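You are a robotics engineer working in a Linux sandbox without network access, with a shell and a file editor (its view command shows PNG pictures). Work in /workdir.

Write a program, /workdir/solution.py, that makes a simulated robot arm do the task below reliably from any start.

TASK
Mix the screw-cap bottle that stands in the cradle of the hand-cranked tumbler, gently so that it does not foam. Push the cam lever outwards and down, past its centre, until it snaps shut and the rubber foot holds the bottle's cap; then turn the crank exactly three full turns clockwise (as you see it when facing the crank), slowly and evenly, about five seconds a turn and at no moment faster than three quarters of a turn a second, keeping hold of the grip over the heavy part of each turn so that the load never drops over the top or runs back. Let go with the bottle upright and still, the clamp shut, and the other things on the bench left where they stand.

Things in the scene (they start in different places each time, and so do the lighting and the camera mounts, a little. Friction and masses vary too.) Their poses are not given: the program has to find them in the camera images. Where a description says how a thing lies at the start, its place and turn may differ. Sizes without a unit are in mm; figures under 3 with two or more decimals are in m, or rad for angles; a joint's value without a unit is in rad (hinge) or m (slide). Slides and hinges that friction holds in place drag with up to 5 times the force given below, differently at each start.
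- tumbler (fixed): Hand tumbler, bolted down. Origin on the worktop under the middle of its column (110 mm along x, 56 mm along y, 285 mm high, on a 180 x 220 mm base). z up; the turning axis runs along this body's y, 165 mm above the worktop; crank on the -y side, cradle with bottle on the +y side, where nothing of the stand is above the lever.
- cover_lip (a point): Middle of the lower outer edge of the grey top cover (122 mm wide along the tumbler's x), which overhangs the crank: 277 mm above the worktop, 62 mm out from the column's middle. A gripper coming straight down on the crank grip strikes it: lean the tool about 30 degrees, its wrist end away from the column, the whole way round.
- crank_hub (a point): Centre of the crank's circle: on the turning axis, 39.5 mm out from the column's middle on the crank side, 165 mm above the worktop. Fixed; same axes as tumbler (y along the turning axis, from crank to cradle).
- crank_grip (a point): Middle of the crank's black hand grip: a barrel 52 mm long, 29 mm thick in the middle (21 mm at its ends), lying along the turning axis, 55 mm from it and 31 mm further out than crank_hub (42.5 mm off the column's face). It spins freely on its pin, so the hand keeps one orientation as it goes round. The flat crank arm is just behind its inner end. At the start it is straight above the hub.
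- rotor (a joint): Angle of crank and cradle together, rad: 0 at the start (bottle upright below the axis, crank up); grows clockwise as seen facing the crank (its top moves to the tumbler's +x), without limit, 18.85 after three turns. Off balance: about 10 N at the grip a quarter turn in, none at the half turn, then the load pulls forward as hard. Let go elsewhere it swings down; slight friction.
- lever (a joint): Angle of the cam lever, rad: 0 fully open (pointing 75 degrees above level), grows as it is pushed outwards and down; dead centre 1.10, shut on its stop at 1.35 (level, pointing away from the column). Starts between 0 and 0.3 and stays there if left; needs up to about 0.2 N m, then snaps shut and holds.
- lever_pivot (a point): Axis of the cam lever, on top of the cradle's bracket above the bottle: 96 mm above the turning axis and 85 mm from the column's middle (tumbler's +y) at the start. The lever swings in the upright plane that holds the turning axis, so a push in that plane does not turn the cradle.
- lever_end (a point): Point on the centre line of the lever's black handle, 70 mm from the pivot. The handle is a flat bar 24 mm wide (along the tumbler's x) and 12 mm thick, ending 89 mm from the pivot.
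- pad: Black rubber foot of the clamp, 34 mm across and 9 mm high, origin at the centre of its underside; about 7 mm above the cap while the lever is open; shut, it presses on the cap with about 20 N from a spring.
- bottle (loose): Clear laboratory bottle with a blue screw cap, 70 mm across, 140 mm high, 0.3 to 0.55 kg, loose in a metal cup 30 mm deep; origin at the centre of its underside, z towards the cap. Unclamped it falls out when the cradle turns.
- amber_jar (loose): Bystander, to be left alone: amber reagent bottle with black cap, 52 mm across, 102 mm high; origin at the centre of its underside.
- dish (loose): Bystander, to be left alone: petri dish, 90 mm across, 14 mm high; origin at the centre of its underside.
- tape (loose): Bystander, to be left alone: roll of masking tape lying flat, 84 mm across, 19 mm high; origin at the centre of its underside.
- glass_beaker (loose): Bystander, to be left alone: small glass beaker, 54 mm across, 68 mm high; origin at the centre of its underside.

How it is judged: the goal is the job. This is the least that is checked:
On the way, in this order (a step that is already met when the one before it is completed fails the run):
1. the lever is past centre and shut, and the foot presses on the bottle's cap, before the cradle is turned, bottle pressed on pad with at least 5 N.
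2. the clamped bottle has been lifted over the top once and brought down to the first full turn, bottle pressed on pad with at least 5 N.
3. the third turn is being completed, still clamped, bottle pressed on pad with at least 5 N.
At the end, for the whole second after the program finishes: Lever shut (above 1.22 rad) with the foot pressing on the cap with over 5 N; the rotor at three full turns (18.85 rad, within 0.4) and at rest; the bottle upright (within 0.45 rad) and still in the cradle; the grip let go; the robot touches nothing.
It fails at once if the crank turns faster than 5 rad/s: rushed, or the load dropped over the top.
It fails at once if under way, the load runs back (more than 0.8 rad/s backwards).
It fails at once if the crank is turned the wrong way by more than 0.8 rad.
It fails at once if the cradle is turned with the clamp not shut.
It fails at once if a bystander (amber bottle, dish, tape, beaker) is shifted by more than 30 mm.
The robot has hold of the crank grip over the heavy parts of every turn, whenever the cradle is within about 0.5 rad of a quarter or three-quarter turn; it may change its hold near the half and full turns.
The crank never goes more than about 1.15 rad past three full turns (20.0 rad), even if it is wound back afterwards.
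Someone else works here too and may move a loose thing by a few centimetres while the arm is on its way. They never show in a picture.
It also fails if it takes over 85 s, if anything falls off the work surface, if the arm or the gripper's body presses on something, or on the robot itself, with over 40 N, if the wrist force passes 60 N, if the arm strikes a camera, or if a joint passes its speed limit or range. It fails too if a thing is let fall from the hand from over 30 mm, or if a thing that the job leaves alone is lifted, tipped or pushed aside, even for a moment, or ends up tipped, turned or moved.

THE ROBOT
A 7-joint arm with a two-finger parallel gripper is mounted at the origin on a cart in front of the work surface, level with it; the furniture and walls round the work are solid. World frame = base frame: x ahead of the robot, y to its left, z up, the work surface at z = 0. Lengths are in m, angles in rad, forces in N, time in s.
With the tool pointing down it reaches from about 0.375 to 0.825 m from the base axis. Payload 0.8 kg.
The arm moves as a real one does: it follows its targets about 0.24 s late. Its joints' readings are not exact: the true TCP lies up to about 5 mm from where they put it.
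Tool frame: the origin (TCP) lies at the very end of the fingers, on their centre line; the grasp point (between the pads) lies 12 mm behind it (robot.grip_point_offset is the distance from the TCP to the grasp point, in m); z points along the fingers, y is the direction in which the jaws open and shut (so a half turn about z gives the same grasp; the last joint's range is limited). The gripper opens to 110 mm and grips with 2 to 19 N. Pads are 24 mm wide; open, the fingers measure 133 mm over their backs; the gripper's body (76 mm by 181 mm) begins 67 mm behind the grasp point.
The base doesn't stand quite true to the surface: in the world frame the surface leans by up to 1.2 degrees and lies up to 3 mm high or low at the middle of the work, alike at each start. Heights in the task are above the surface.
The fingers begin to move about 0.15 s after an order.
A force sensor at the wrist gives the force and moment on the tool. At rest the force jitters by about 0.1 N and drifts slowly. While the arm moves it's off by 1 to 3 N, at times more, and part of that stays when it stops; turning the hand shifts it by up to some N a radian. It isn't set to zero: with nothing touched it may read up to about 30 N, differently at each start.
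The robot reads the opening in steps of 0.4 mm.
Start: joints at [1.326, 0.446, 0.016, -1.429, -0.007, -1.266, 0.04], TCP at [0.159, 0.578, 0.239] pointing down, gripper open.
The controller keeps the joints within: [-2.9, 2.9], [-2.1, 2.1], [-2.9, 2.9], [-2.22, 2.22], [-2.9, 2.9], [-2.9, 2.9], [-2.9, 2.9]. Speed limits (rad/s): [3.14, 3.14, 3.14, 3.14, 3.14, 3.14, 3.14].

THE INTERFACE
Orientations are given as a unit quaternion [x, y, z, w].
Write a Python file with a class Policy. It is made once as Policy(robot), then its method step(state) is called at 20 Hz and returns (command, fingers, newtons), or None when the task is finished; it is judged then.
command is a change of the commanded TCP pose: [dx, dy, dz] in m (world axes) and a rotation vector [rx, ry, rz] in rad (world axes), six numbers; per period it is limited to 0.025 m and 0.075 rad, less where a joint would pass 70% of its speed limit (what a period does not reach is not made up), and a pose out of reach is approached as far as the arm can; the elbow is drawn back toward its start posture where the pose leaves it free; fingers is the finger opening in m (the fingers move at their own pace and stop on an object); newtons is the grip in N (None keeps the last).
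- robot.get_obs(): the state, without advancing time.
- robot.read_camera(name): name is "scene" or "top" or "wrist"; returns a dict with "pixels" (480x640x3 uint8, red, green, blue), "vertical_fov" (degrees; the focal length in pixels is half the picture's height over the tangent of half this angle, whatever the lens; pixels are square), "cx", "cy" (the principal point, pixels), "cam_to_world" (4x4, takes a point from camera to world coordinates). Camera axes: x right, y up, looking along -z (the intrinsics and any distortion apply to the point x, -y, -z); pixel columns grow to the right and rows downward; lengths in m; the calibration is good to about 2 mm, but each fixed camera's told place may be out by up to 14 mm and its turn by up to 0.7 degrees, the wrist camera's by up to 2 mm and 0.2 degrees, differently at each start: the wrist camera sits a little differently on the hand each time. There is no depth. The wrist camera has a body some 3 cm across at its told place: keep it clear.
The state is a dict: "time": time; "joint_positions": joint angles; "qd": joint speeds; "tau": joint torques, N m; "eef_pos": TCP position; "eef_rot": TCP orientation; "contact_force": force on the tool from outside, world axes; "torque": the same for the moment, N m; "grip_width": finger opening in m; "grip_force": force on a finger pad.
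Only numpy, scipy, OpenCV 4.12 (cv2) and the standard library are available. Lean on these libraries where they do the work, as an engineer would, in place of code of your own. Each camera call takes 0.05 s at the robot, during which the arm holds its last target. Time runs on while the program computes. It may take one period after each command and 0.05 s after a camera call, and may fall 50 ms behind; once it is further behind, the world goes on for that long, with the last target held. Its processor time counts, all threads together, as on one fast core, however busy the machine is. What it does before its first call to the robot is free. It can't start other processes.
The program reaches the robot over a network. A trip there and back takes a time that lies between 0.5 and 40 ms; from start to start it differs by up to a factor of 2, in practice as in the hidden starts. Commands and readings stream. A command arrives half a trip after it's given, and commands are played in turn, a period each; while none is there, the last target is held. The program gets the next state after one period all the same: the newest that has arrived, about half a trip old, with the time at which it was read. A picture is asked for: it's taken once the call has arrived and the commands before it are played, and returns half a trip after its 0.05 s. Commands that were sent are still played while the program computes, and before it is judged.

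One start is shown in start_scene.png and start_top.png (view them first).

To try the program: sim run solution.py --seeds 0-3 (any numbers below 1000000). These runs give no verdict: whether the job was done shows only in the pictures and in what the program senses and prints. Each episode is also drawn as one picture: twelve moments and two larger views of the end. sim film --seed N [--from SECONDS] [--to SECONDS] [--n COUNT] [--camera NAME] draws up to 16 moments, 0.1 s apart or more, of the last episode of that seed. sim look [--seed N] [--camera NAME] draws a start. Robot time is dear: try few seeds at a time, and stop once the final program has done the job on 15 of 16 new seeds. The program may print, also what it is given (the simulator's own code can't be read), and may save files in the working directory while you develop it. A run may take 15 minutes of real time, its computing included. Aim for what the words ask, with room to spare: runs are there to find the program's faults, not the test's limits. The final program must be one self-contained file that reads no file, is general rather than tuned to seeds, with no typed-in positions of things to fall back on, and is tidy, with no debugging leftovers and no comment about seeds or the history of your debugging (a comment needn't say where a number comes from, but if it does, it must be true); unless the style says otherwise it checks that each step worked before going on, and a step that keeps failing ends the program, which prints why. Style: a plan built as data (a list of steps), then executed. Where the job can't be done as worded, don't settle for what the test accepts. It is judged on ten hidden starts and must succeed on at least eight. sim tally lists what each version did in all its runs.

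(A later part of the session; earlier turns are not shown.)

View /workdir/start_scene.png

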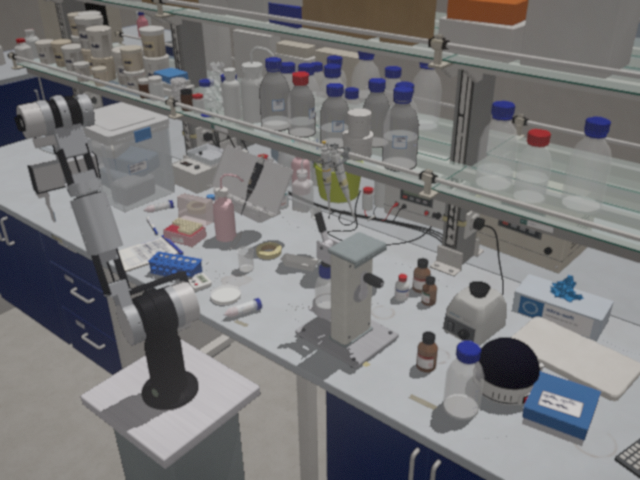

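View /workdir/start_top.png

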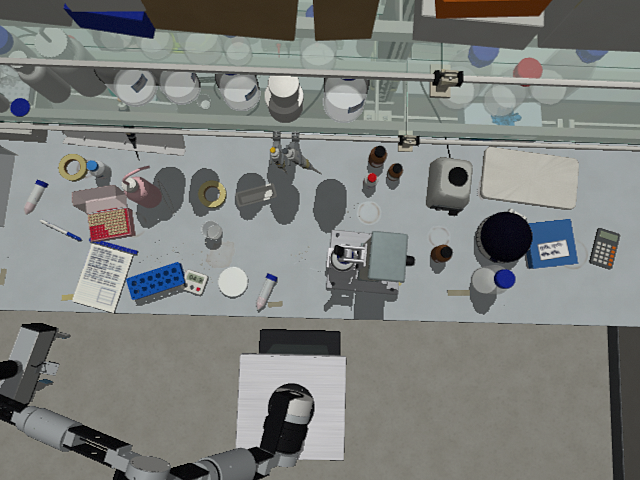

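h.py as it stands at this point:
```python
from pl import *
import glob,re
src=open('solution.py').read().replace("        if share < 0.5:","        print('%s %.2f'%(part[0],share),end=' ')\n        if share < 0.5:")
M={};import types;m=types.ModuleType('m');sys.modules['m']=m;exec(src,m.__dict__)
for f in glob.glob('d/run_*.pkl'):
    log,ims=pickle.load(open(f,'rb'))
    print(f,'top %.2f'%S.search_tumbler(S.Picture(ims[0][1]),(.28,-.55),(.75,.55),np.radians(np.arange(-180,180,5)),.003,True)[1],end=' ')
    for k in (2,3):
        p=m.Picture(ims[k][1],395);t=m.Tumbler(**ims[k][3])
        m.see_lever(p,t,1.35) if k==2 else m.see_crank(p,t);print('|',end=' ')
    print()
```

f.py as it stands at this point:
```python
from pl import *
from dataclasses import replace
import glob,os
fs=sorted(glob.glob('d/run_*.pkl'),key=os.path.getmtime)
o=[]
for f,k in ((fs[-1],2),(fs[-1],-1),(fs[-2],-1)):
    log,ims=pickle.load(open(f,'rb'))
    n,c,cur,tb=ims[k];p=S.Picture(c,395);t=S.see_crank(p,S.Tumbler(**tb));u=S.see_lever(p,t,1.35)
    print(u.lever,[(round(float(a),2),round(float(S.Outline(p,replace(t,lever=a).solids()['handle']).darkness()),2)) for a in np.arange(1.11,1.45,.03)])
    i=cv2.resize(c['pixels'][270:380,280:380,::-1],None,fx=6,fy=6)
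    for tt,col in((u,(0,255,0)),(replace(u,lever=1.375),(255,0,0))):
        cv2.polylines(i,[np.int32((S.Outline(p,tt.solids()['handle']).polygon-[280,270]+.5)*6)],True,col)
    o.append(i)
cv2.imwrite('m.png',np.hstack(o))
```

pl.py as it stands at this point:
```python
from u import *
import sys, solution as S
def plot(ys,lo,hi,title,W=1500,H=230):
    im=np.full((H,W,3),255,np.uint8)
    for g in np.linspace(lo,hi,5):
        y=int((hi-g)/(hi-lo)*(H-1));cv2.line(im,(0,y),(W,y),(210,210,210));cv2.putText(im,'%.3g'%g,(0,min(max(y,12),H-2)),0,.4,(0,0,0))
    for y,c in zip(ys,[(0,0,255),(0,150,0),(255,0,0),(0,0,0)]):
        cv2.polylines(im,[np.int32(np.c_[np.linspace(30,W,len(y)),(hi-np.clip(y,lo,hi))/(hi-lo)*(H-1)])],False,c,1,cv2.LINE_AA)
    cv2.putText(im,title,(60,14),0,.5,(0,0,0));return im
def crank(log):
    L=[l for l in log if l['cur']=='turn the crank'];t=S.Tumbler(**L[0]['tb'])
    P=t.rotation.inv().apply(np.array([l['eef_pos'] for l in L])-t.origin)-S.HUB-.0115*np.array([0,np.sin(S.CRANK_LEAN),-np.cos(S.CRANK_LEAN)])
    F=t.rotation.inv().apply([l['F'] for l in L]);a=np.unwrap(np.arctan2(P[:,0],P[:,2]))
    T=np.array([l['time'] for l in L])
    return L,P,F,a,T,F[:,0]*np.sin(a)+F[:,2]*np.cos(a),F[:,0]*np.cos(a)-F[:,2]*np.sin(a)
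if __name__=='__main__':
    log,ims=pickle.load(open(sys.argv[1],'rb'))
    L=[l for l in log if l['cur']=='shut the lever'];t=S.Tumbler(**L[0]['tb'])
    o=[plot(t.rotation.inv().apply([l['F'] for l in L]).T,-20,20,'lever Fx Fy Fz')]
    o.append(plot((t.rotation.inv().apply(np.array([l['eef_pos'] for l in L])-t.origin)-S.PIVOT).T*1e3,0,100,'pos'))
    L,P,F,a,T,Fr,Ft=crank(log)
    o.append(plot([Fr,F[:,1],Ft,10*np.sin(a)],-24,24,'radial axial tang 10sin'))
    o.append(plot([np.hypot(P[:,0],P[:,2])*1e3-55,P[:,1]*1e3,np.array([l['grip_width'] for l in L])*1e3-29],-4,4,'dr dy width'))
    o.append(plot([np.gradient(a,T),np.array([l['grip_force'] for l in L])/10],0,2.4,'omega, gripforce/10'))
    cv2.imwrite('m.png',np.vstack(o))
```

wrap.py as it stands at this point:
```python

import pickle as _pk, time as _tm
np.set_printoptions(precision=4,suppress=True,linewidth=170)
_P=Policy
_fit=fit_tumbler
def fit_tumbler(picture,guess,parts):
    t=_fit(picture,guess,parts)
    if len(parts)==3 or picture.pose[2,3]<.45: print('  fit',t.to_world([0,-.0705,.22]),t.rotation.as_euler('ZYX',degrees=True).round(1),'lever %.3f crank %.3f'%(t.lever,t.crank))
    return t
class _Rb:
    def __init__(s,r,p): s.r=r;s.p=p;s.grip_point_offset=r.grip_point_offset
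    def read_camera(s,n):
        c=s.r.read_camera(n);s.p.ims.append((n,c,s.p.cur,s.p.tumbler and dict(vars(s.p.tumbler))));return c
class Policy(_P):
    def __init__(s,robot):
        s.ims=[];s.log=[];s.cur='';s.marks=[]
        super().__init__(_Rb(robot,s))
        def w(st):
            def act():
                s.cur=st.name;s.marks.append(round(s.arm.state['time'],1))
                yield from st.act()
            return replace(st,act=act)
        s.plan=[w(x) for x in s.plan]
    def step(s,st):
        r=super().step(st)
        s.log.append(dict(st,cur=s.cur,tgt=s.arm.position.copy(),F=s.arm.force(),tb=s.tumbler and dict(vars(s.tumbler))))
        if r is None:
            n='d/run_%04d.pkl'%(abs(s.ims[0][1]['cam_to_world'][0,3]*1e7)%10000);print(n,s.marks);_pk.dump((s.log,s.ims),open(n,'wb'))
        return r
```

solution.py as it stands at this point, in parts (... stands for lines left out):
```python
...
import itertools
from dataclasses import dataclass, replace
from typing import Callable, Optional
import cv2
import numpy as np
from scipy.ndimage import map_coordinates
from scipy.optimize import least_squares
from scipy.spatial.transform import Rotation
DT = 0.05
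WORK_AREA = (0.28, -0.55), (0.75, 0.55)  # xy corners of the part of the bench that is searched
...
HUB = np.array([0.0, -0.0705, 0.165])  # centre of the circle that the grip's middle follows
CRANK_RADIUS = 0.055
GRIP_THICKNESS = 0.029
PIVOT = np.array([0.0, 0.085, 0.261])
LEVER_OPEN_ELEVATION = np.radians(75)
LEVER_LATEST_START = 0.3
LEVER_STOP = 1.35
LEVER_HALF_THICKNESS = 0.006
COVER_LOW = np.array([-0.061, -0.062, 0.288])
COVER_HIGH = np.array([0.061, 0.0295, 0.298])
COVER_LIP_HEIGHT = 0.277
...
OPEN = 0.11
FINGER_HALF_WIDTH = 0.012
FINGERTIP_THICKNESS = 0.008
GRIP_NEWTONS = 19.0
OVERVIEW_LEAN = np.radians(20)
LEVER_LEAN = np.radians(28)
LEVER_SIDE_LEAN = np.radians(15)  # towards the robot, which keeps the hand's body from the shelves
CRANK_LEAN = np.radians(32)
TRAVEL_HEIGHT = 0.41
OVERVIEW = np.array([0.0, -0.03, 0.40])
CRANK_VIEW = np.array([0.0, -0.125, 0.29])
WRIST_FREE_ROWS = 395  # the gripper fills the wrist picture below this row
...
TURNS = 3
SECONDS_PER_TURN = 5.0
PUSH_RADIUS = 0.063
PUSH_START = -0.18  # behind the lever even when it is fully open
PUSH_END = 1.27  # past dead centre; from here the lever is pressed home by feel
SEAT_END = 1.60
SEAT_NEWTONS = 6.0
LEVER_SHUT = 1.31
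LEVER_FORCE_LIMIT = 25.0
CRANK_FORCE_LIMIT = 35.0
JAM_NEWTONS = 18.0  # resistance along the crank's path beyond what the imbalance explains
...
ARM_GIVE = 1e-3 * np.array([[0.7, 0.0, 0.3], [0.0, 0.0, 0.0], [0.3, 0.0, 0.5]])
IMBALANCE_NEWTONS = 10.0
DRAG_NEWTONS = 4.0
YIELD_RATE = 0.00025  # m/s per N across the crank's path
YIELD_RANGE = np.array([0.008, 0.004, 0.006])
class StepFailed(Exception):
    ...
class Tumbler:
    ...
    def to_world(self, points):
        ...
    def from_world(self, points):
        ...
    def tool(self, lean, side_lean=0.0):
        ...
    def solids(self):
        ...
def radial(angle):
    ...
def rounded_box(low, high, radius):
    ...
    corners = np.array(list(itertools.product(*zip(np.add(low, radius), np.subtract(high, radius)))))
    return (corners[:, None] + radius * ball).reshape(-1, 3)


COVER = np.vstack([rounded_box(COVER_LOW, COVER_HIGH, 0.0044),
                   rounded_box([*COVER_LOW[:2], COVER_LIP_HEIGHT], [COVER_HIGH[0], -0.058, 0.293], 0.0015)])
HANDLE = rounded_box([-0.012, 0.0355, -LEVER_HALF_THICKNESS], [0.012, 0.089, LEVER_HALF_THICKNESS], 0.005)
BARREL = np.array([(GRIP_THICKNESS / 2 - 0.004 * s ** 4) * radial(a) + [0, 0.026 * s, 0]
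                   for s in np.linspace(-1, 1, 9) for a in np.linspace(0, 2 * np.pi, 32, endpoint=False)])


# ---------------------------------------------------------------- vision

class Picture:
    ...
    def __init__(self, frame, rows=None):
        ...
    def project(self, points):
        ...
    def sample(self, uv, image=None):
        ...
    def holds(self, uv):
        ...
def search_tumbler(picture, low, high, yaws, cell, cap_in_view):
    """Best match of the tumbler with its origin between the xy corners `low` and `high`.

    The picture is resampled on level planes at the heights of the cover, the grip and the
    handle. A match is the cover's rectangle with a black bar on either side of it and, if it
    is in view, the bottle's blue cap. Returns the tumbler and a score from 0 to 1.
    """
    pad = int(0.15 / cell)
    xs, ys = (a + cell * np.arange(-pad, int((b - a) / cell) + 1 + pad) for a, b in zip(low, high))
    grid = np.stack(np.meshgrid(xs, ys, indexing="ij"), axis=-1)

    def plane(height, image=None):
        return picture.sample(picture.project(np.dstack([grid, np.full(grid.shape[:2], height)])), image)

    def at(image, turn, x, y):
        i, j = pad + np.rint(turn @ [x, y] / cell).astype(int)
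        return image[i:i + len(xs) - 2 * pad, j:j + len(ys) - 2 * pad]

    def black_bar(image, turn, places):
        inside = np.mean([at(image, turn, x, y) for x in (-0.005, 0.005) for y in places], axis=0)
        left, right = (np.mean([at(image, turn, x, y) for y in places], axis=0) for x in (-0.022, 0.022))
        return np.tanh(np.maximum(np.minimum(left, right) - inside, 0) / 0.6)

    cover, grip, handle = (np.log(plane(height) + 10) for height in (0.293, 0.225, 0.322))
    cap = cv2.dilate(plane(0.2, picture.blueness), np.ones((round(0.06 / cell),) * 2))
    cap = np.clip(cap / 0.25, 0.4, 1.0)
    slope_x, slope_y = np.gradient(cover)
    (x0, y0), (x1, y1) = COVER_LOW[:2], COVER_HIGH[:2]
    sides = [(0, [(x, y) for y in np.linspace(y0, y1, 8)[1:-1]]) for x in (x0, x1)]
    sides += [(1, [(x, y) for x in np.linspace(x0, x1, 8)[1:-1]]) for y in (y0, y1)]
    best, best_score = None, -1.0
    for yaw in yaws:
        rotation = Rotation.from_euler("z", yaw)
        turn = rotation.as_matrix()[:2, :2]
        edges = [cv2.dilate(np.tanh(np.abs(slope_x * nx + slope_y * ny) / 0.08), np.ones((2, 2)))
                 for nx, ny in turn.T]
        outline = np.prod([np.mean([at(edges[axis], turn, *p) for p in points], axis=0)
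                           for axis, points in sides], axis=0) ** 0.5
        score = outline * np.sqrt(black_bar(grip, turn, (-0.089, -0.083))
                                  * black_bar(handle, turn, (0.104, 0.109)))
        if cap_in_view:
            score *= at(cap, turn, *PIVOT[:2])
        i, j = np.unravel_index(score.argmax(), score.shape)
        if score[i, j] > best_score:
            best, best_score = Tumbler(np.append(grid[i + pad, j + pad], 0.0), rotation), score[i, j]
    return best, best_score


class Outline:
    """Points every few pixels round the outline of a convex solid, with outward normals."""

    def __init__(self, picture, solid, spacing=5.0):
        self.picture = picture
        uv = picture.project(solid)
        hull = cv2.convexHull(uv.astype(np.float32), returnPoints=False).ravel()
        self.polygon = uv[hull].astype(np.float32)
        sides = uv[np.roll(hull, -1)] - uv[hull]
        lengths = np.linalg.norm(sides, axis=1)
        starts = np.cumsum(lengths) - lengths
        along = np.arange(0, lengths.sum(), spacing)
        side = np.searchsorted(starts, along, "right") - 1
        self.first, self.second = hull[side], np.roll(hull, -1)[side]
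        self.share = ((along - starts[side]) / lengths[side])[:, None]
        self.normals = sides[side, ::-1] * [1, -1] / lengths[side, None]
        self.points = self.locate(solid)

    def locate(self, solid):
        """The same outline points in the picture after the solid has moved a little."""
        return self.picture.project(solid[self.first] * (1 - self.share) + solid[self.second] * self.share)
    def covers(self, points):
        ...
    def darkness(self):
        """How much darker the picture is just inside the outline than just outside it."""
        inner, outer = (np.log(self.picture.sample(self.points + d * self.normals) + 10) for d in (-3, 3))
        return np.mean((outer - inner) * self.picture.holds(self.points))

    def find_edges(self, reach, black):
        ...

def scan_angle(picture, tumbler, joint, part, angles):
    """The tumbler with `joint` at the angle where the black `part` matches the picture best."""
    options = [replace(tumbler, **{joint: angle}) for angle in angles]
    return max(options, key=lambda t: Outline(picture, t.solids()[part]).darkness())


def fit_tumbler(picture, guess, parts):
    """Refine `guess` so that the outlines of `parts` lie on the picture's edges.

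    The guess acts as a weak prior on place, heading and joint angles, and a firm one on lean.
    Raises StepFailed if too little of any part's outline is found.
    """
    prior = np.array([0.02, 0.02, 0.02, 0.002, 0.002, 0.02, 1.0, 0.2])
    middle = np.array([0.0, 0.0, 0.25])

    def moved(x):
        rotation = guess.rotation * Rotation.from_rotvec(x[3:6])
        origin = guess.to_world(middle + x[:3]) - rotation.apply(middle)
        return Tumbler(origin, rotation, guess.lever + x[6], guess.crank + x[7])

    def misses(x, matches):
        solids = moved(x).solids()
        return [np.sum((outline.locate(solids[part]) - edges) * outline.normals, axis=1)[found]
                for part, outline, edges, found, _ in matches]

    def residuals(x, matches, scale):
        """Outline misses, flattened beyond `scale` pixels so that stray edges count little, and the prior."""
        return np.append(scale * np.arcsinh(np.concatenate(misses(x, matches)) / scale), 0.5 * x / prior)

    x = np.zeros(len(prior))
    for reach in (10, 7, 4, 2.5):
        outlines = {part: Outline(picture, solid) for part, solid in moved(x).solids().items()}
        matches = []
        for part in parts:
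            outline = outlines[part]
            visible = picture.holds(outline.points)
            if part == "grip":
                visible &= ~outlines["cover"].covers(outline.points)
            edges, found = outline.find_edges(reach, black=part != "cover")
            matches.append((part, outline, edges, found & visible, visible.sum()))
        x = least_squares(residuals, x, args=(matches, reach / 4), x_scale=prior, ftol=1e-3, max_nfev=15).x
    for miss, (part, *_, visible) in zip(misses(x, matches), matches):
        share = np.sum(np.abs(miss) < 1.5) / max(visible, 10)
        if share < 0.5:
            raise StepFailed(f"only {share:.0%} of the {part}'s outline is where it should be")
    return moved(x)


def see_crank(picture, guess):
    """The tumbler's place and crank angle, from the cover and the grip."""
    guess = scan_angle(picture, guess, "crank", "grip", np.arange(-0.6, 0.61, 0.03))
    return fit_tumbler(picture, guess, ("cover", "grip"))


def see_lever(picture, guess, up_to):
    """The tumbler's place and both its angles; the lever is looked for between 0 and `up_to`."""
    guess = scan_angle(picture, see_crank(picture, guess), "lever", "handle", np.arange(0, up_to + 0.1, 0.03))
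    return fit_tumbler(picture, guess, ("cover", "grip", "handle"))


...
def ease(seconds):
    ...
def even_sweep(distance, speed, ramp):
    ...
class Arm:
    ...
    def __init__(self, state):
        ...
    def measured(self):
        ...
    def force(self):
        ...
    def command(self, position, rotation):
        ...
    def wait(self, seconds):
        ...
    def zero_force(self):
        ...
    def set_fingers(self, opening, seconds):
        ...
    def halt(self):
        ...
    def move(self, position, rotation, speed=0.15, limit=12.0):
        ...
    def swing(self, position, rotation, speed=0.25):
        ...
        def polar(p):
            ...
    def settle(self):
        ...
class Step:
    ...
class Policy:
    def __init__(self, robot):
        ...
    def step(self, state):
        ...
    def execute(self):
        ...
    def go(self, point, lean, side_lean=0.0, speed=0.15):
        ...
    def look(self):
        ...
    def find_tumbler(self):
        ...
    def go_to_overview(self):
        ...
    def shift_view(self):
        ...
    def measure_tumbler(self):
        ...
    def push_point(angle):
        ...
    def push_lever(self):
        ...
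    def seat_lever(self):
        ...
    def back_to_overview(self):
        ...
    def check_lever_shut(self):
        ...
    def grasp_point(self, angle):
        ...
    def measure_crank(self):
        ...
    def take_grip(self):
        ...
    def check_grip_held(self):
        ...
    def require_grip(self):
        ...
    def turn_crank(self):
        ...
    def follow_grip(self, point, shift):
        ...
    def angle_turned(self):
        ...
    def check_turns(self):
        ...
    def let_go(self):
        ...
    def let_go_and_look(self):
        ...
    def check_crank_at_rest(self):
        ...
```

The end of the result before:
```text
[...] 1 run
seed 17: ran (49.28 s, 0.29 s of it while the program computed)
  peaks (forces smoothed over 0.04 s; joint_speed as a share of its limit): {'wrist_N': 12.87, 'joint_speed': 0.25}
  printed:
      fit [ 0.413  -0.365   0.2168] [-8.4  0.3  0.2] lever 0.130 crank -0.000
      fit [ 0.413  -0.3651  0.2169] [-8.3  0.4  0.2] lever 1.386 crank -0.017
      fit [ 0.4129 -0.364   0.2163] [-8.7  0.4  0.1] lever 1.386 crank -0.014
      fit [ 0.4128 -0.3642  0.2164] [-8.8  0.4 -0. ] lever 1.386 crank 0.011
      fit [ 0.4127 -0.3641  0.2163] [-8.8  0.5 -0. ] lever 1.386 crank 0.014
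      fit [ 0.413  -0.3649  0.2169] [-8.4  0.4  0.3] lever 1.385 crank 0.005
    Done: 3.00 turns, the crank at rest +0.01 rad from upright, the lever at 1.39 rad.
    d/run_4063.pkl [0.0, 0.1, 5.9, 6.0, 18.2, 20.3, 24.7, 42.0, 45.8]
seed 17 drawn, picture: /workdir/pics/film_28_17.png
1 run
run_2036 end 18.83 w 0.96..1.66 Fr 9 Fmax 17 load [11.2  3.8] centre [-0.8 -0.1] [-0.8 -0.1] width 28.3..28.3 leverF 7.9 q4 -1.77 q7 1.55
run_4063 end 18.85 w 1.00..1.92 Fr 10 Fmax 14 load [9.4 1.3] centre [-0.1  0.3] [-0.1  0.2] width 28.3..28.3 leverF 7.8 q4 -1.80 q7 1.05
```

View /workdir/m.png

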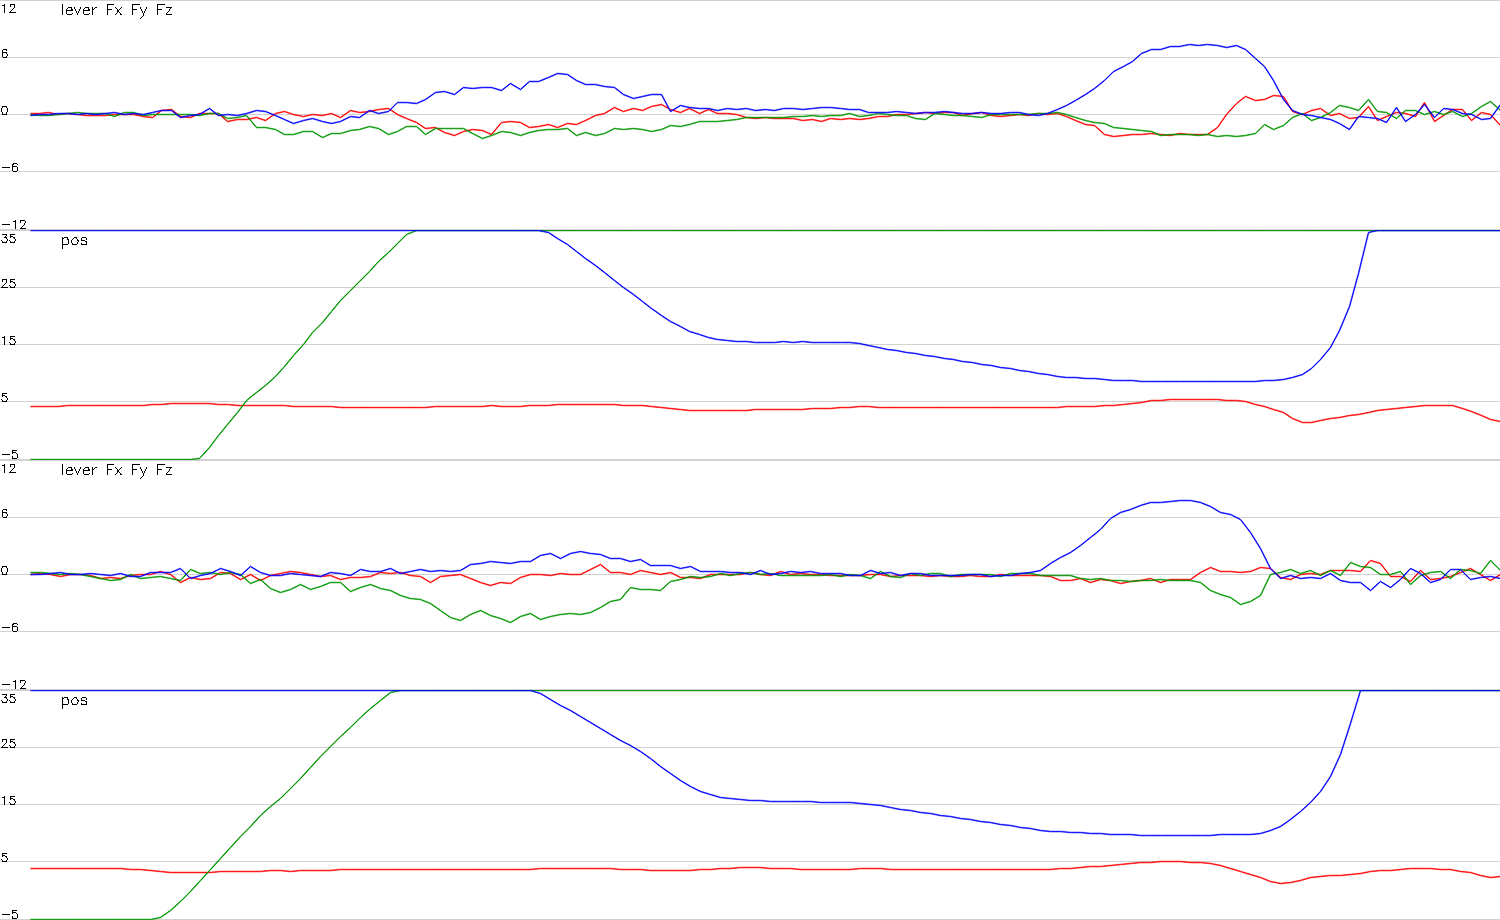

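```bash
cd /workdir; sim run solution.py --seeds 2000-2007 | grep -v -e drawn -e printed: | sed 's/(forces.*limit)//'; sim run solution.py --seeds 2008-2015 | grep -v -e printed: | sed 's/(forces.*limit)//'
```

```text
seed 2000: ran (49.55 s, 0.6 s of it while the program computed)
  peaks : {'wrist_N': 15.04, 'joint_speed': 0.23}
    Done: 3.00 turns, the crank at rest -0.01 rad from upright, the lever at 1.37 rad.
seed 2001: ran (49.31 s, 0.61 s of it while the program computed)
  peaks : {'wrist_N': 14.71, 'joint_speed': 0.24}
    Done: 3.00 turns, the crank at rest +0.01 rad from upright, the lever at 1.39 rad.
seed 2002: ran (49.21 s, 0.62 s of it while the program computed)
  peaks : {'wrist_N': 15.72, 'joint_speed': 0.21}
    Done: 3.00 turns, the crank at rest -0.01 rad from upright, the lever at 1.38 rad.
seed 2003: ran (49.23 s, 0.53 s of it while the program computed)
  peaks : {'wrist_N': 16.55, 'joint_speed': 0.22}
    Done: 3.00 turns, the crank at rest -0.01 rad from upright, the lever at 1.38 rad.
seed 2004: ran (49.28 s, 0.74 s of it while the program computed)
  peaks : {'wrist_N': 15.18, 'joint_speed': 0.25}
    Done: 3.00 turns, the crank at rest -0.01 rad from upright, the lever at 1.37 rad.
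seed 2005: ran (49.26 s, 0.42 s of it while the program computed)
  peaks : {'wrist_N': 16.01, 'joint_speed': 0.25}
    Done: 3.00 turns, the crank at rest -0.01 rad from upright, the lever at 1.39 rad.
seed 2006: ran (49.75 s, 0.53 s of it while the program computed)
  peaks : {'wrist_N': 15.69, 'joint_speed': 0.24}
    Done: 3.00 turns, the crank at rest +0.00 rad from upright, the lever at 1.38 rad.
seed 2007: ran (49.27 s, 0.57 s of it while the program computed)
  peaks : {'wrist_N': 13.96, 'joint_speed': 0.21}
    Done: 3.00 turns, the crank at rest -0.00 rad from upright, the lever at 1.38 rad.
8 run
seed 2008: ran (50.1 s, 0.47 s of it while the program computed)
  peaks : {'wrist_N': 15.01, 'joint_speed': 0.22}
    Done: 3.00 turns, the crank at rest -0.00 rad from upright, the lever at 1.38 rad.
seed 2009: ran (49.58 s, 0.57 s of it while the program computed)
  peaks : {'wrist_N': 16.18, 'joint_speed': 0.19}
    Done: 3.00 turns, the crank at rest -0.00 rad from upright, the lever at 1.38 rad.
seed 2010: ran (49.61 s, 0.52 s of it while the program computed)
  peaks : {'wrist_N': 14.87, 'joint_speed': 0.23}
    Done: 3.00 turns, the crank at rest -0.01 rad from upright, the lever at 1.38 rad.
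seed 2011: ran (49.33 s, 0.58 s of it while the program computed)
  peaks : {'wrist_N': 13.66, 'joint_speed': 0.23}
    Done: 3.00 turns, the crank at rest -0.00 rad from upright, the lever at 1.37 rad.
seed 2012: ran (49.61 s, 0.44 s of it while the program computed)
  peaks : {'wrist_N': 16.35, 'joint_speed': 0.24}
    Done: 3.00 turns, the crank at rest -0.01 rad from upright, the lever at 1.37 rad.
seed 2013: ran (49.23 s, 0.48 s of it while the program computed)
  peaks : {'wrist_N': 15.79, 'joint_speed': 0.34}
    Done: 3.00 turns, the crank at rest +0.02 rad from upright, the lever at 1.39 rad.
seed 2014: ran (46.72 s, 0.55 s of it while the program computed)
  peaks : {'wrist_N': 7.62, 'joint_speed': 0.21}
    shut the lever, try 1 of 3: the lever stands at 1.29 rad, short of its stop
    shut the lever, try 2 of 3: the lever stands at 1.29 rad, short of its stop
    shut the lever, try 3 of 3: the lever stands at 1.29 rad, short of its stop
    Stopped: could not shut the lever.
seed 2015: ran (49.15 s, 0.53 s of it while the program computed)
  peaks : {'wrist_N': 16.82, 'joint_speed': 0.29}
    Done: 3.00 turns, the crank at rest +0.00 rad from upright, the lever at 1.37 rad.
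seed 2008 drawn, picture: /workdir/pics/film_44_2008.png
seed 2009 drawn, picture: /workdir/pics/film_44_2009.png
seed 2010 drawn, picture: /workdir/pics/film_44_2010.png
seed 2011 drawn, picture: /workdir/pics/film_44_2011.png
seed 2012 drawn, picture: /workdir/pics/film_44_2012.png
seed 2013 drawn, picture: /workdir/pics/film_44_2013.png
seed 2014 drawn, picture: /workdir/pics/film_44_2014.png
seed 2015 drawn, picture: /workdir/pics/film_44_2015.png
8 run
```

```bash
cd /workdir; sim run dev.py --seeds 2014; sed -i 's/((fs\[-1\],2),(fs\[-1\],-1),(fs\[-2\],-1))/((fs[-1],2),(fs[-1],-1),(fs[-3],-1))/' f.py; python3 f.py; cp m.png m1.png; python3 - <<'E'
from pl import *
import glob,os
f=sorted(glob.glob('d/run_*.pkl'),key=os.path.getmtime)[-1]
log,ims=pickle.load(open(f,'rb'))
L=[l for l in log if l['cur']=='shut the lever'][65:215];t=S.Tumbler(**L[0]['tb'])
o=[plot(t.rotation.inv().apply([l['F'] for l in L]).T,-12,12,'lever Fx Fy Fz',1800),plot((t.from_world(np.array([l['eef_pos'] for l in L]))-S.PIVOT).T*1e3,-5,35,'pos',1800)]
cv2.imwrite('m.png',np.vstack(o+[cv2.imread('m1.png')]))
E
```

View /workdir/m.png

```text
seed 2014: ran (46.72 s, 0.55 s of it while the program computed)
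  peaks (forces smoothed over 0.04 s; joint_speed as a share of its limit): {'wrist_N': 7.62, 'joint_speed': 0.21}
  printed:
      fit [ 0.4636 -0.2597  0.2135] [-21.1   0.1  -0. ] lever 0.104 crank 0.000
      fit [ 0.4636 -0.26    0.2139] [-21.    0.2  -0. ] lever 1.290 crank -0.008
    shut the lever, try 1 of 3: the lever stands at 1.29 rad, short of its stop
      fit [ 0.4635 -0.2599  0.2138] [-21.    0.2  -0.1] lever 1.289 crank -0.018
    shut the lever, try 2 of 3: the lever stands at 1.29 rad, short of its stop
      fit [ 0.4636 -0.2599  0.2136] [-21.    0.2   0. ] lever 1.294 crank -0.027
    shut the lever, try 3 of 3: the lever stands at 1.29 rad, short of its stop
    Stopped: could not shut the lever.
    d/run_4278.pkl [0.0, 0.1, 6.2, 6.3, 19.9, 33.5]
seed 2014 drawn, picture: /workdir/pics/film_45_2014.png
1 run
1.2918155677606318 [(1.11, 0.59), (1.14, 0.64), (1.17, 0.74), (1.2, 0.76), (1.23, 0.83), (1.26, 0.83), (1.29, 0.82), (1.32, 0.85), (1.35, 0.93), (1.38, 0.93), (1.41, 0.87), (1.44, 0.76)]
1.2955163963784824 [(1.11, 0.61), (1.14, 0.65), (1.17, 0.76), (1.2, 0.81), (1.23, 0.87), (1.26, 0.86), (1.29, 0.87), (1.32, 0.86), (1.35, 0.94), (1.38, 0.93), (1.41, 0.88), (1.44, 0.76)]
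1.3716519705346966 [(1.11, 0.78), (1.14, 0.8), (1.17, 0.91), (1.2, 0.91), (1.23, 0.96), (1.26, 0.92), (1.29, 0.94), (1.32, 1.03), (1.35, 1.25), (1.38, 1.22), (1.41, 1.1), (1.44, 0.92)]
```

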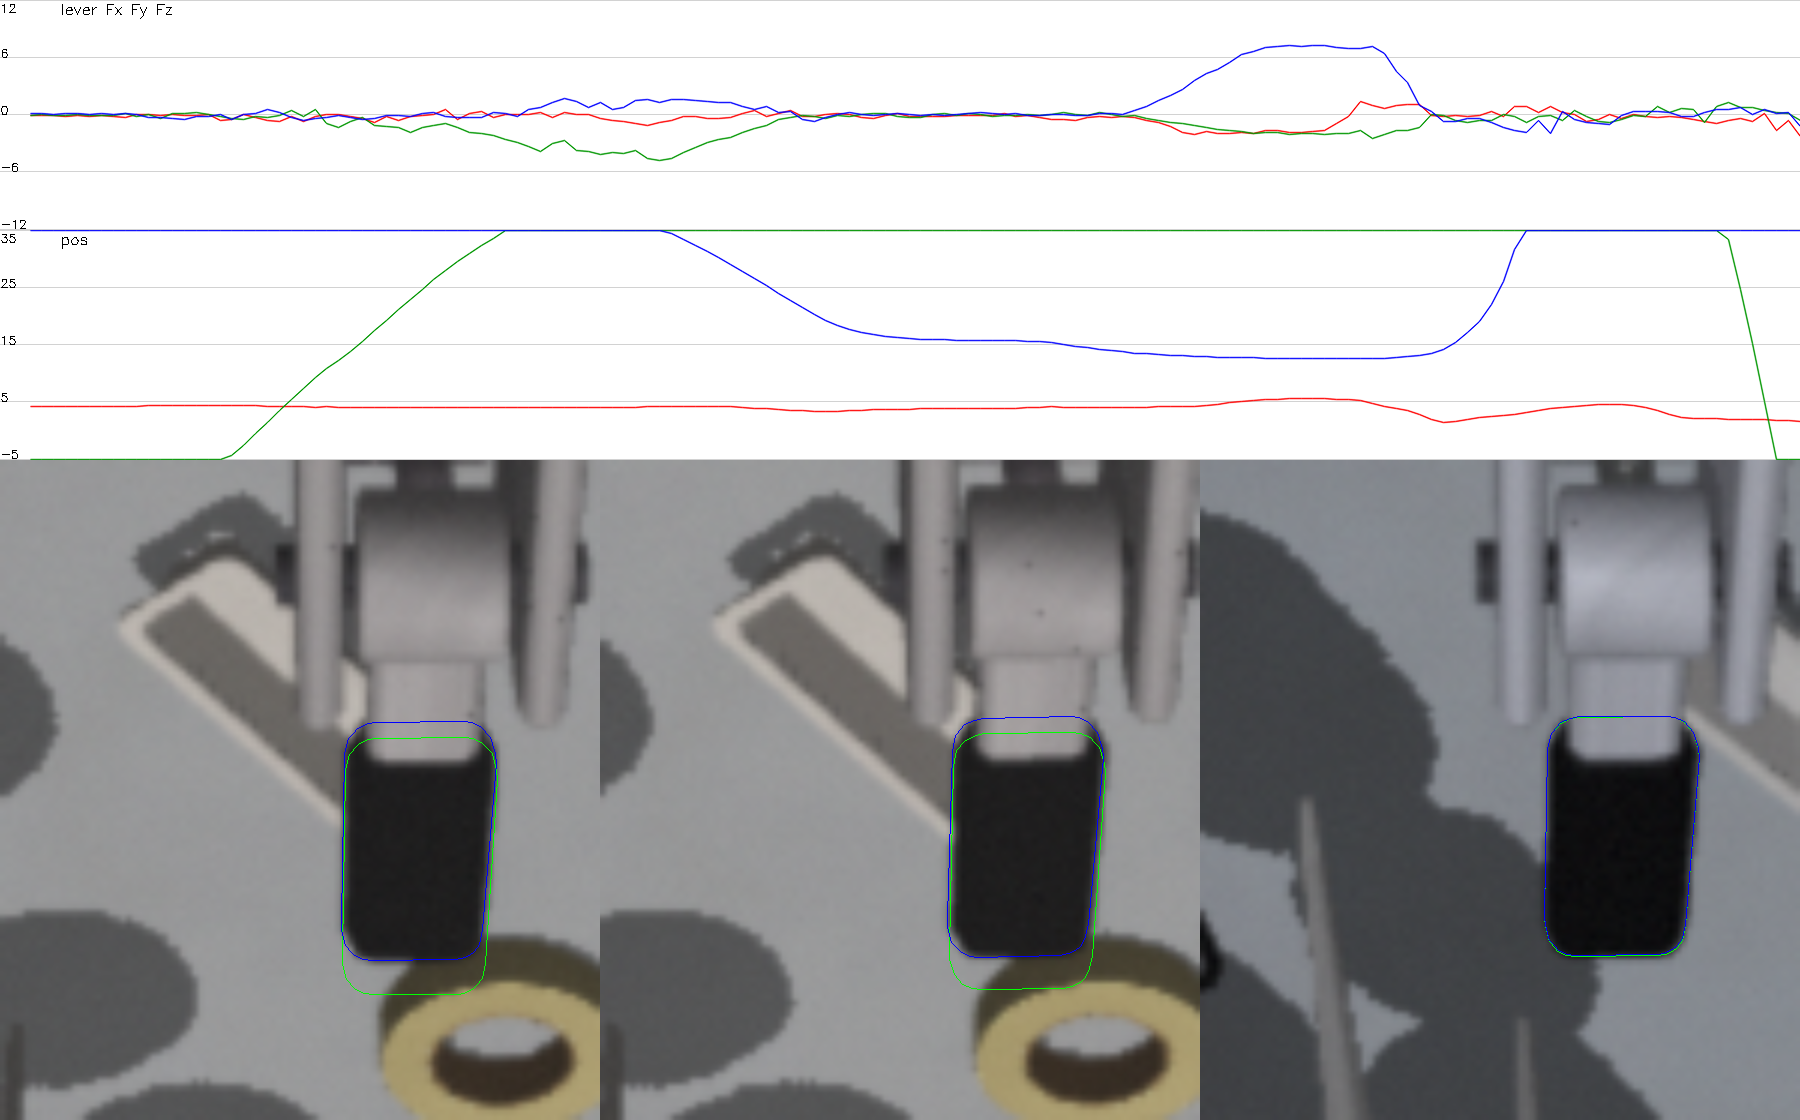

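```bash
cd /workdir; cp solution.py d/prev.py; python3 - <<'E'
s=open('solution.py').read()
def rep(a,b):
    global s
    assert s.count(a)==1,a
    s=s.replace(a,b)
rep("BARREL = np","STEM_END = HANDLE[:, 1] < 0.041  # here the lever's bright stem hides the handle's outline\nBARREL = np")
rep('''    """Points every few pixels round the outline of a convex solid, with outward normals."""

    def __init__(self, picture, solid, spacing=5.0):
        self.picture = picture
''','''    """Points every few pixels round the outline of a part of the tumbler, with outward normals."""

    def __init__(self, picture, tumbler, part, spacing=5.0):
        self.picture = picture
        solid = tumbler.solids()[part]
''')
rep('''        self.points = self.locate(solid)
''','''        self.points = self.locate(solid)
        self.visible = picture.holds(self.points)
        if part == "handle":
            self.visible &= ~(STEM_END[self.first] & STEM_END[self.second])
''')
rep("np.mean((outer - inner) * self.picture.holds(self.points))","np.mean((outer - inner) * self.visible)")
rep("Outline(picture, t.solids()[part])","Outline(picture, t, part)")
rep('''        outlines = {part: Outline(picture, solid) for part, solid in moved(x).solids().items()}
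        matches = []
        for part in parts:
            outline = outlines[part]
            visible = picture.holds(outline.points)
''','''        outlines = {part: Outline(picture, moved(x), part) for part in parts}
        matches = []
        for part, outline in outlines.items():
            visible = outline.visible
''')
rep("def fit_tumbler(picture, guess, parts):","def fit_tumbler(picture, guess, parts, reaches):")
rep("    Raises StepFailed if too","    Edges are sought within each of `reaches` (pixels) in turn.\n    Raises StepFailed if too")
rep("in (10, 7, 4, 2.5):","in reaches:")
rep('guess, ("cover", "grip"))','guess, ("cover", "grip"), reaches=(10, 7, 4, 2.5))')
rep('guess, ("cover", "grip", "handle"))','guess, ("cover", "grip", "handle"), reaches=(3, 2.5))')
open('solution.py','w').write(s)
E
sed -i 's/guess,parts)/guess,parts,reaches)/' wrap.py
cat > h.py <<'E'
from pl import *
import glob,types
from dataclasses import replace
sys.path.insert(0,'d');import prev
src=open('solution.py').read().replace("        if share < 0.5:","        SH.append(share)\n        if share < 0.5:")
m=types.ModuleType('m');sys.modules['m']=m;exec(src,m.__dict__)
for f in glob.glob('d/run_*.pkl')+['d/s20.pkl']:
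    log,ims=pickle.load(open(f,'rb'));print(f,end=' ');m.SH=[]
    for k,(n,c,cur,tb) in enumerate(ims):
        if n!='wrist' or c['cam_to_world'][2,3]<.47: continue
        if k==1: tb=dict(ims[2][3],lever=.15);up=.3
        else: up=1.35
        p=m.Picture(c,395);a=m.see_lever(p,m.Tumbler(**tb),up)
        try:b=prev.see_lever(prev.Picture(c,395),prev.Tumbler(**tb),up).lever
        except Exception: b=np.nan
        print('%.2f(%.2f)'%(a.lever,b),end=' ')
        if k==2:
            d=lambda x:m.Outline(p,replace(a,lever=x),'handle').darkness()
            print('[margin %.2f]'%(max(map(d,np.arange(0,1.28,.03)))/max(map(d,np.arange(1.32,1.44,.03)))),end=' ')
        if k==1: print('[open read as %.2f]'%m.see_lever(p,a,1.35).lever,end=' ')
    print('min share %.2f'%min(m.SH))
E
python3 h.py
```

```text
d/run_4907.pkl -0.01(-0.00) [open read as -0.01] 1.39(1.39) [margin 0.60] 1.38(1.38) min share 0.83
d/run_2036.pkl 0.20(0.08) [open read as 0.20] 1.37(1.37) [margin 0.60] 1.37(1.37) min share 0.84
d/run_9772.pkl 0.04(0.04) [open read as 0.04] 1.37(1.37) [margin 0.58] min share 0.89
d/run_4278.pkl 0.23(0.11) [open read as 0.24] 1.38(1.29) [margin 0.79] 1.38(1.29) 1.37(1.29) min share 0.87
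d/run_8874.pkl 0.08(0.09) [open read as 0.08] 1.38(1.38) [margin 0.64] 1.38(1.38) min share 0.84
d/run_4063.pkl 0.12(0.13) [open read as 0.60] 1.39(1.39) [margin 0.63] 1.39(1.39) min share 0.83
d/run_7449.pkl 0.18(0.18) [open read as 0.17] 1.36(1.36) [margin 0.60] 1.36(1.36) min share 0.92
d/run_8850.pkl 0.01(0.01) [open read as 0.01] 1.38(1.38) [margin 0.68] 1.37(1.37) min share 0.88
d/s20.pkl 0.18(0.19) [open read as 0.18] 1.36(1.36) [margin 0.58] 1.36(1.36) 1.36(1.36) 1.35(1.36) min share 0.86
```

```bash
cd /workdir; for r in 2014 3000-3007 3008-3015; do sim run solution.py --seeds $r | grep -v -e printed: -e drawn | sed 's/(forces.*limit)//'; done; sim tally; ls -t pics | head -3
```

```text
seed 2014: ran (49.18 s, 0.39 s of it while the program computed)
  peaks : {'wrist_N': 15.62, 'joint_speed': 0.21}
    Done: 3.00 turns, the crank at rest -0.01 rad from upright, the lever at 1.38 rad.
1 run
seed 3000: ran (49.38 s, 0.39 s of it while the program computed)
  peaks : {'wrist_N': 16.89, 'joint_speed': 0.23}
    Done: 3.00 turns, the crank at rest -0.01 rad from upright, the lever at 1.38 rad.
seed 3001: ran (49.62 s, 0.43 s of it while the program computed)
  peaks : {'wrist_N': 14.49, 'joint_speed': 0.19}
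    Done: 3.00 turns, the crank at rest -0.00 rad from upright, the lever at 1.38 rad.
seed 3002: ran (49.58 s, 0.39 s of it while the program computed)
  peaks : {'wrist_N': 15.17, 'joint_speed': 0.21}
    Done: 3.00 turns, the crank at rest -0.01 rad from upright, the lever at 1.38 rad.
seed 3003: ran (49.98 s, 0.43 s of it while the program computed)
  peaks : {'wrist_N': 16.9, 'joint_speed': 0.2}
    Done: 3.00 turns, the crank at rest -0.00 rad from upright, the lever at 1.37 rad.
seed 3004: ran (49.6 s, 0.41 s of it while the program computed)
  peaks : {'wrist_N': 15.84, 'joint_speed': 0.22}
    Done: 3.00 turns, the crank at rest -0.01 rad from upright, the lever at 1.38 rad.
seed 3005: ran (49.6 s, 0.41 s of it while the program computed)
  peaks : {'wrist_N': 15.96, 'joint_speed': 0.24}
    Done: 3.00 turns, the crank at rest -0.00 rad from upright, the lever at 1.38 rad.
seed 3006: ran (49.73 s, 0.36 s of it while the program computed)
  peaks : {'wrist_N': 16.81, 'joint_speed': 0.19}
    Done: 3.00 turns, the crank at rest -0.01 rad from upright, the lever at 1.39 rad.
seed 3007: ran (48.75 s, 0.38 s of it while the program computed)
  peaks : {'wrist_N': 13.93, 'joint_speed': 0.22}
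    Done: 3.00 turns, the crank at rest -0.00 rad from upright, the lever at 1.37 rad.
8 run
seed 3008: ran (27.85 s, 0.44 s of it while the program computed)
  peaks : {'wrist_N': 25.97, 'joint_speed': 0.21}
    turn the crank, try 1 of 1: something blocks the crank or the cradle at 0.65 rad
    Stopped: could not turn the crank.
seed 3009: ran (49.72 s, 0.42 s of it while the program computed)
  peaks : {'wrist_N': 14.26, 'joint_speed': 0.21}
    Done: 3.00 turns, the crank at rest +0.00 rad from upright, the lever at 1.38 rad.
seed 3010: ran (49.03 s, 0.44 s of it while the program computed)
  peaks : {'wrist_N': 17.02, 'joint_speed': 0.23}
    Done: 3.00 turns, the crank at rest +0.00 rad from upright, the lever at 1.38 rad.
seed 3011: ran (49.91 s, 0.46 s of it while the program computed)
  peaks : {'wrist_N': 16.28, 'joint_speed': 0.21}
    Done: 2.99 turns, the crank at rest -0.01 rad from upright, the lever at 1.39 rad.
seed 3012: ran (49.93 s, 0.39 s of it while the program computed)
  peaks : {'wrist_N': 15.33, 'joint_speed': 0.2}
    Done: 3.00 turns, the crank at rest -0.00 rad from upright, the lever at 1.39 rad.
seed 3013: ran (49.71 s, 0.38 s of it while the program computed)
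  peaks : {'wrist_N': 14.89, 'joint_speed': 0.21}
    Done: 3.00 turns, the crank at rest -0.01 rad from upright, the lever at 1.38 rad.
seed 3014: ran (49.11 s, 0.37 s of it while the program computed)
  peaks : {'wrist_N': 13.82, 'joint_speed': 0.22}
    Done: 3.00 turns, the crank at rest -0.00 rad from upright, the lever at 1.38 rad.
seed 3015: ran (49.48 s, 0.47 s of it while the program computed)
  peaks : {'wrist_N': 14.01, 'joint_speed': 0.22}
    Done: 3.00 turns, the crank at rest -0.00 rad from upright, the lever at 1.38 rad.
8 run
version 1, probe.py: 1 runs, on seeds 1; peak wrist force 1 N, highest fall 0 mm, largest shift of a thing to be left alone 0 mm
version 2, probe.py: 1 runs, on seeds 1; peak wrist force 1 N, highest fall 0 mm, largest shift of a thing to be left alone 0 mm
version 3, dev.py: 1 runs, on seeds 1; peak wrist force 25 N, highest fall 1 mm, largest shift of a thing to be left alone 0 mm
version 4, dev.py: 6 runs, on seeds 1,11,17,20,23,25; peak wrist force 26 N, highest fall 1 mm, largest shift of a thing to be left alone 0 mm
version 5, dev.py: 3 runs, on seeds 17,20,25; peak wrist force 30 N, highest fall 1 mm, largest shift of a thing to be left alone 0 mm
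version 6, dev.py: 4 runs, on seeds 17,46,59,76; peak wrist force 26 N, highest fall 1 mm, largest shift of a thing to be left alone 0 mm
version 7, solution.py: 9 runs, on seeds 76,1000-1007; peak wrist force 25 N, highest fall 1 mm, largest shift of a thing to be left alone 0 mm
version 8, dev.py: 1 runs, on seeds 1004; peak wrist force 16 N, highest fall 1 mm, largest shift of a thing to be left alone 0 mm
version 9, dev.py: 3 runs, on seeds 17,1004,2014; peak wrist force 16 N, highest fall 1 mm, largest shift of a thing to be left alone 0 mm
version 10, solution.py: 16 runs, on seeds 2000-2015; peak wrist force 17 N, highest fall 1 mm, largest shift of a thing to be left alone 0 mm
version 11, solution.py as it stands: 17 runs, on seeds 2014,3000-3015; peak wrist force 26 N, highest fall 1 mm, largest shift of a thing to be left alone 0 mm
film_62_3015.png
film_62_3014.png
film_62_3013.png
```

```bash
cd /workdir; python3 -c "
import cv2,numpy as np
a=cv2.imread('pics/film_62_3008.png')[675:];b=cv2.imread('pics/film_62_3011.png')[675:]
z=lambda i:cv2.resize(i[110:280,790:1040],(662,450),interpolation=cv2.INTER_CUBIC)
cv2.imwrite('m.png',np.vstack([np.hstack([a,z(a)]),np.hstack([b,z(b)])]))"; grep -n -i -e seed -e 'open(' -e debug solution.py; awk 'length>115' solution.py; wc -l solution.py
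```

View /workdir/m.png

```text
636 solution.py
```

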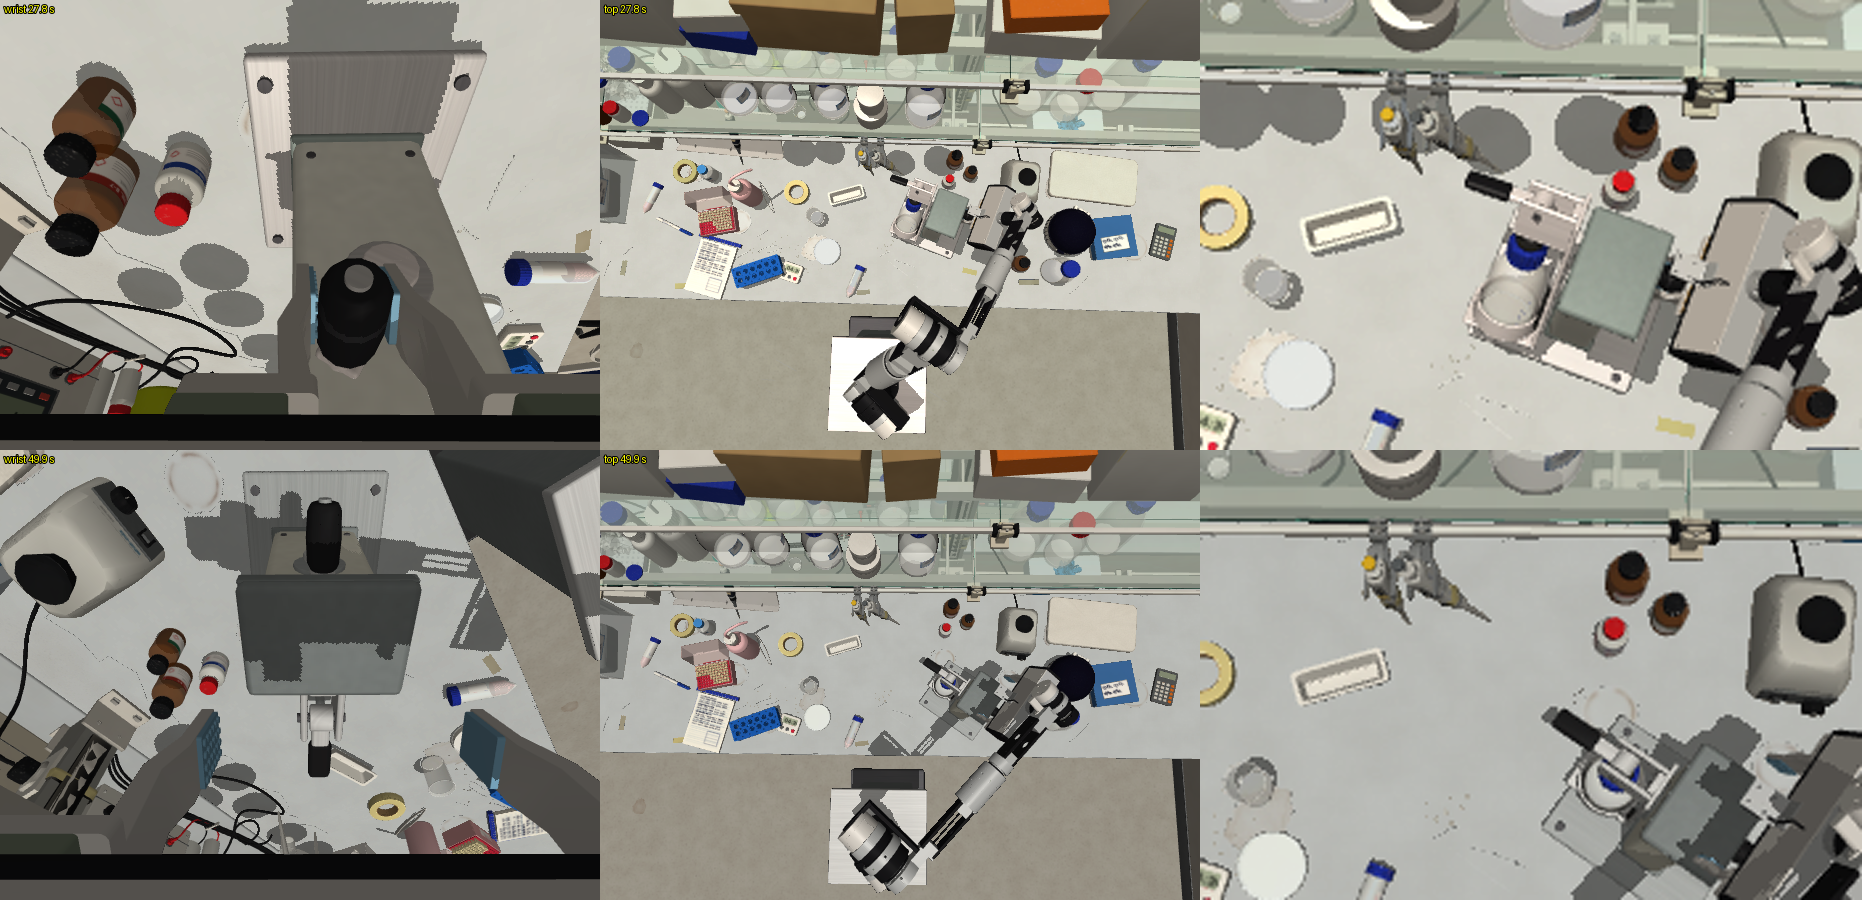

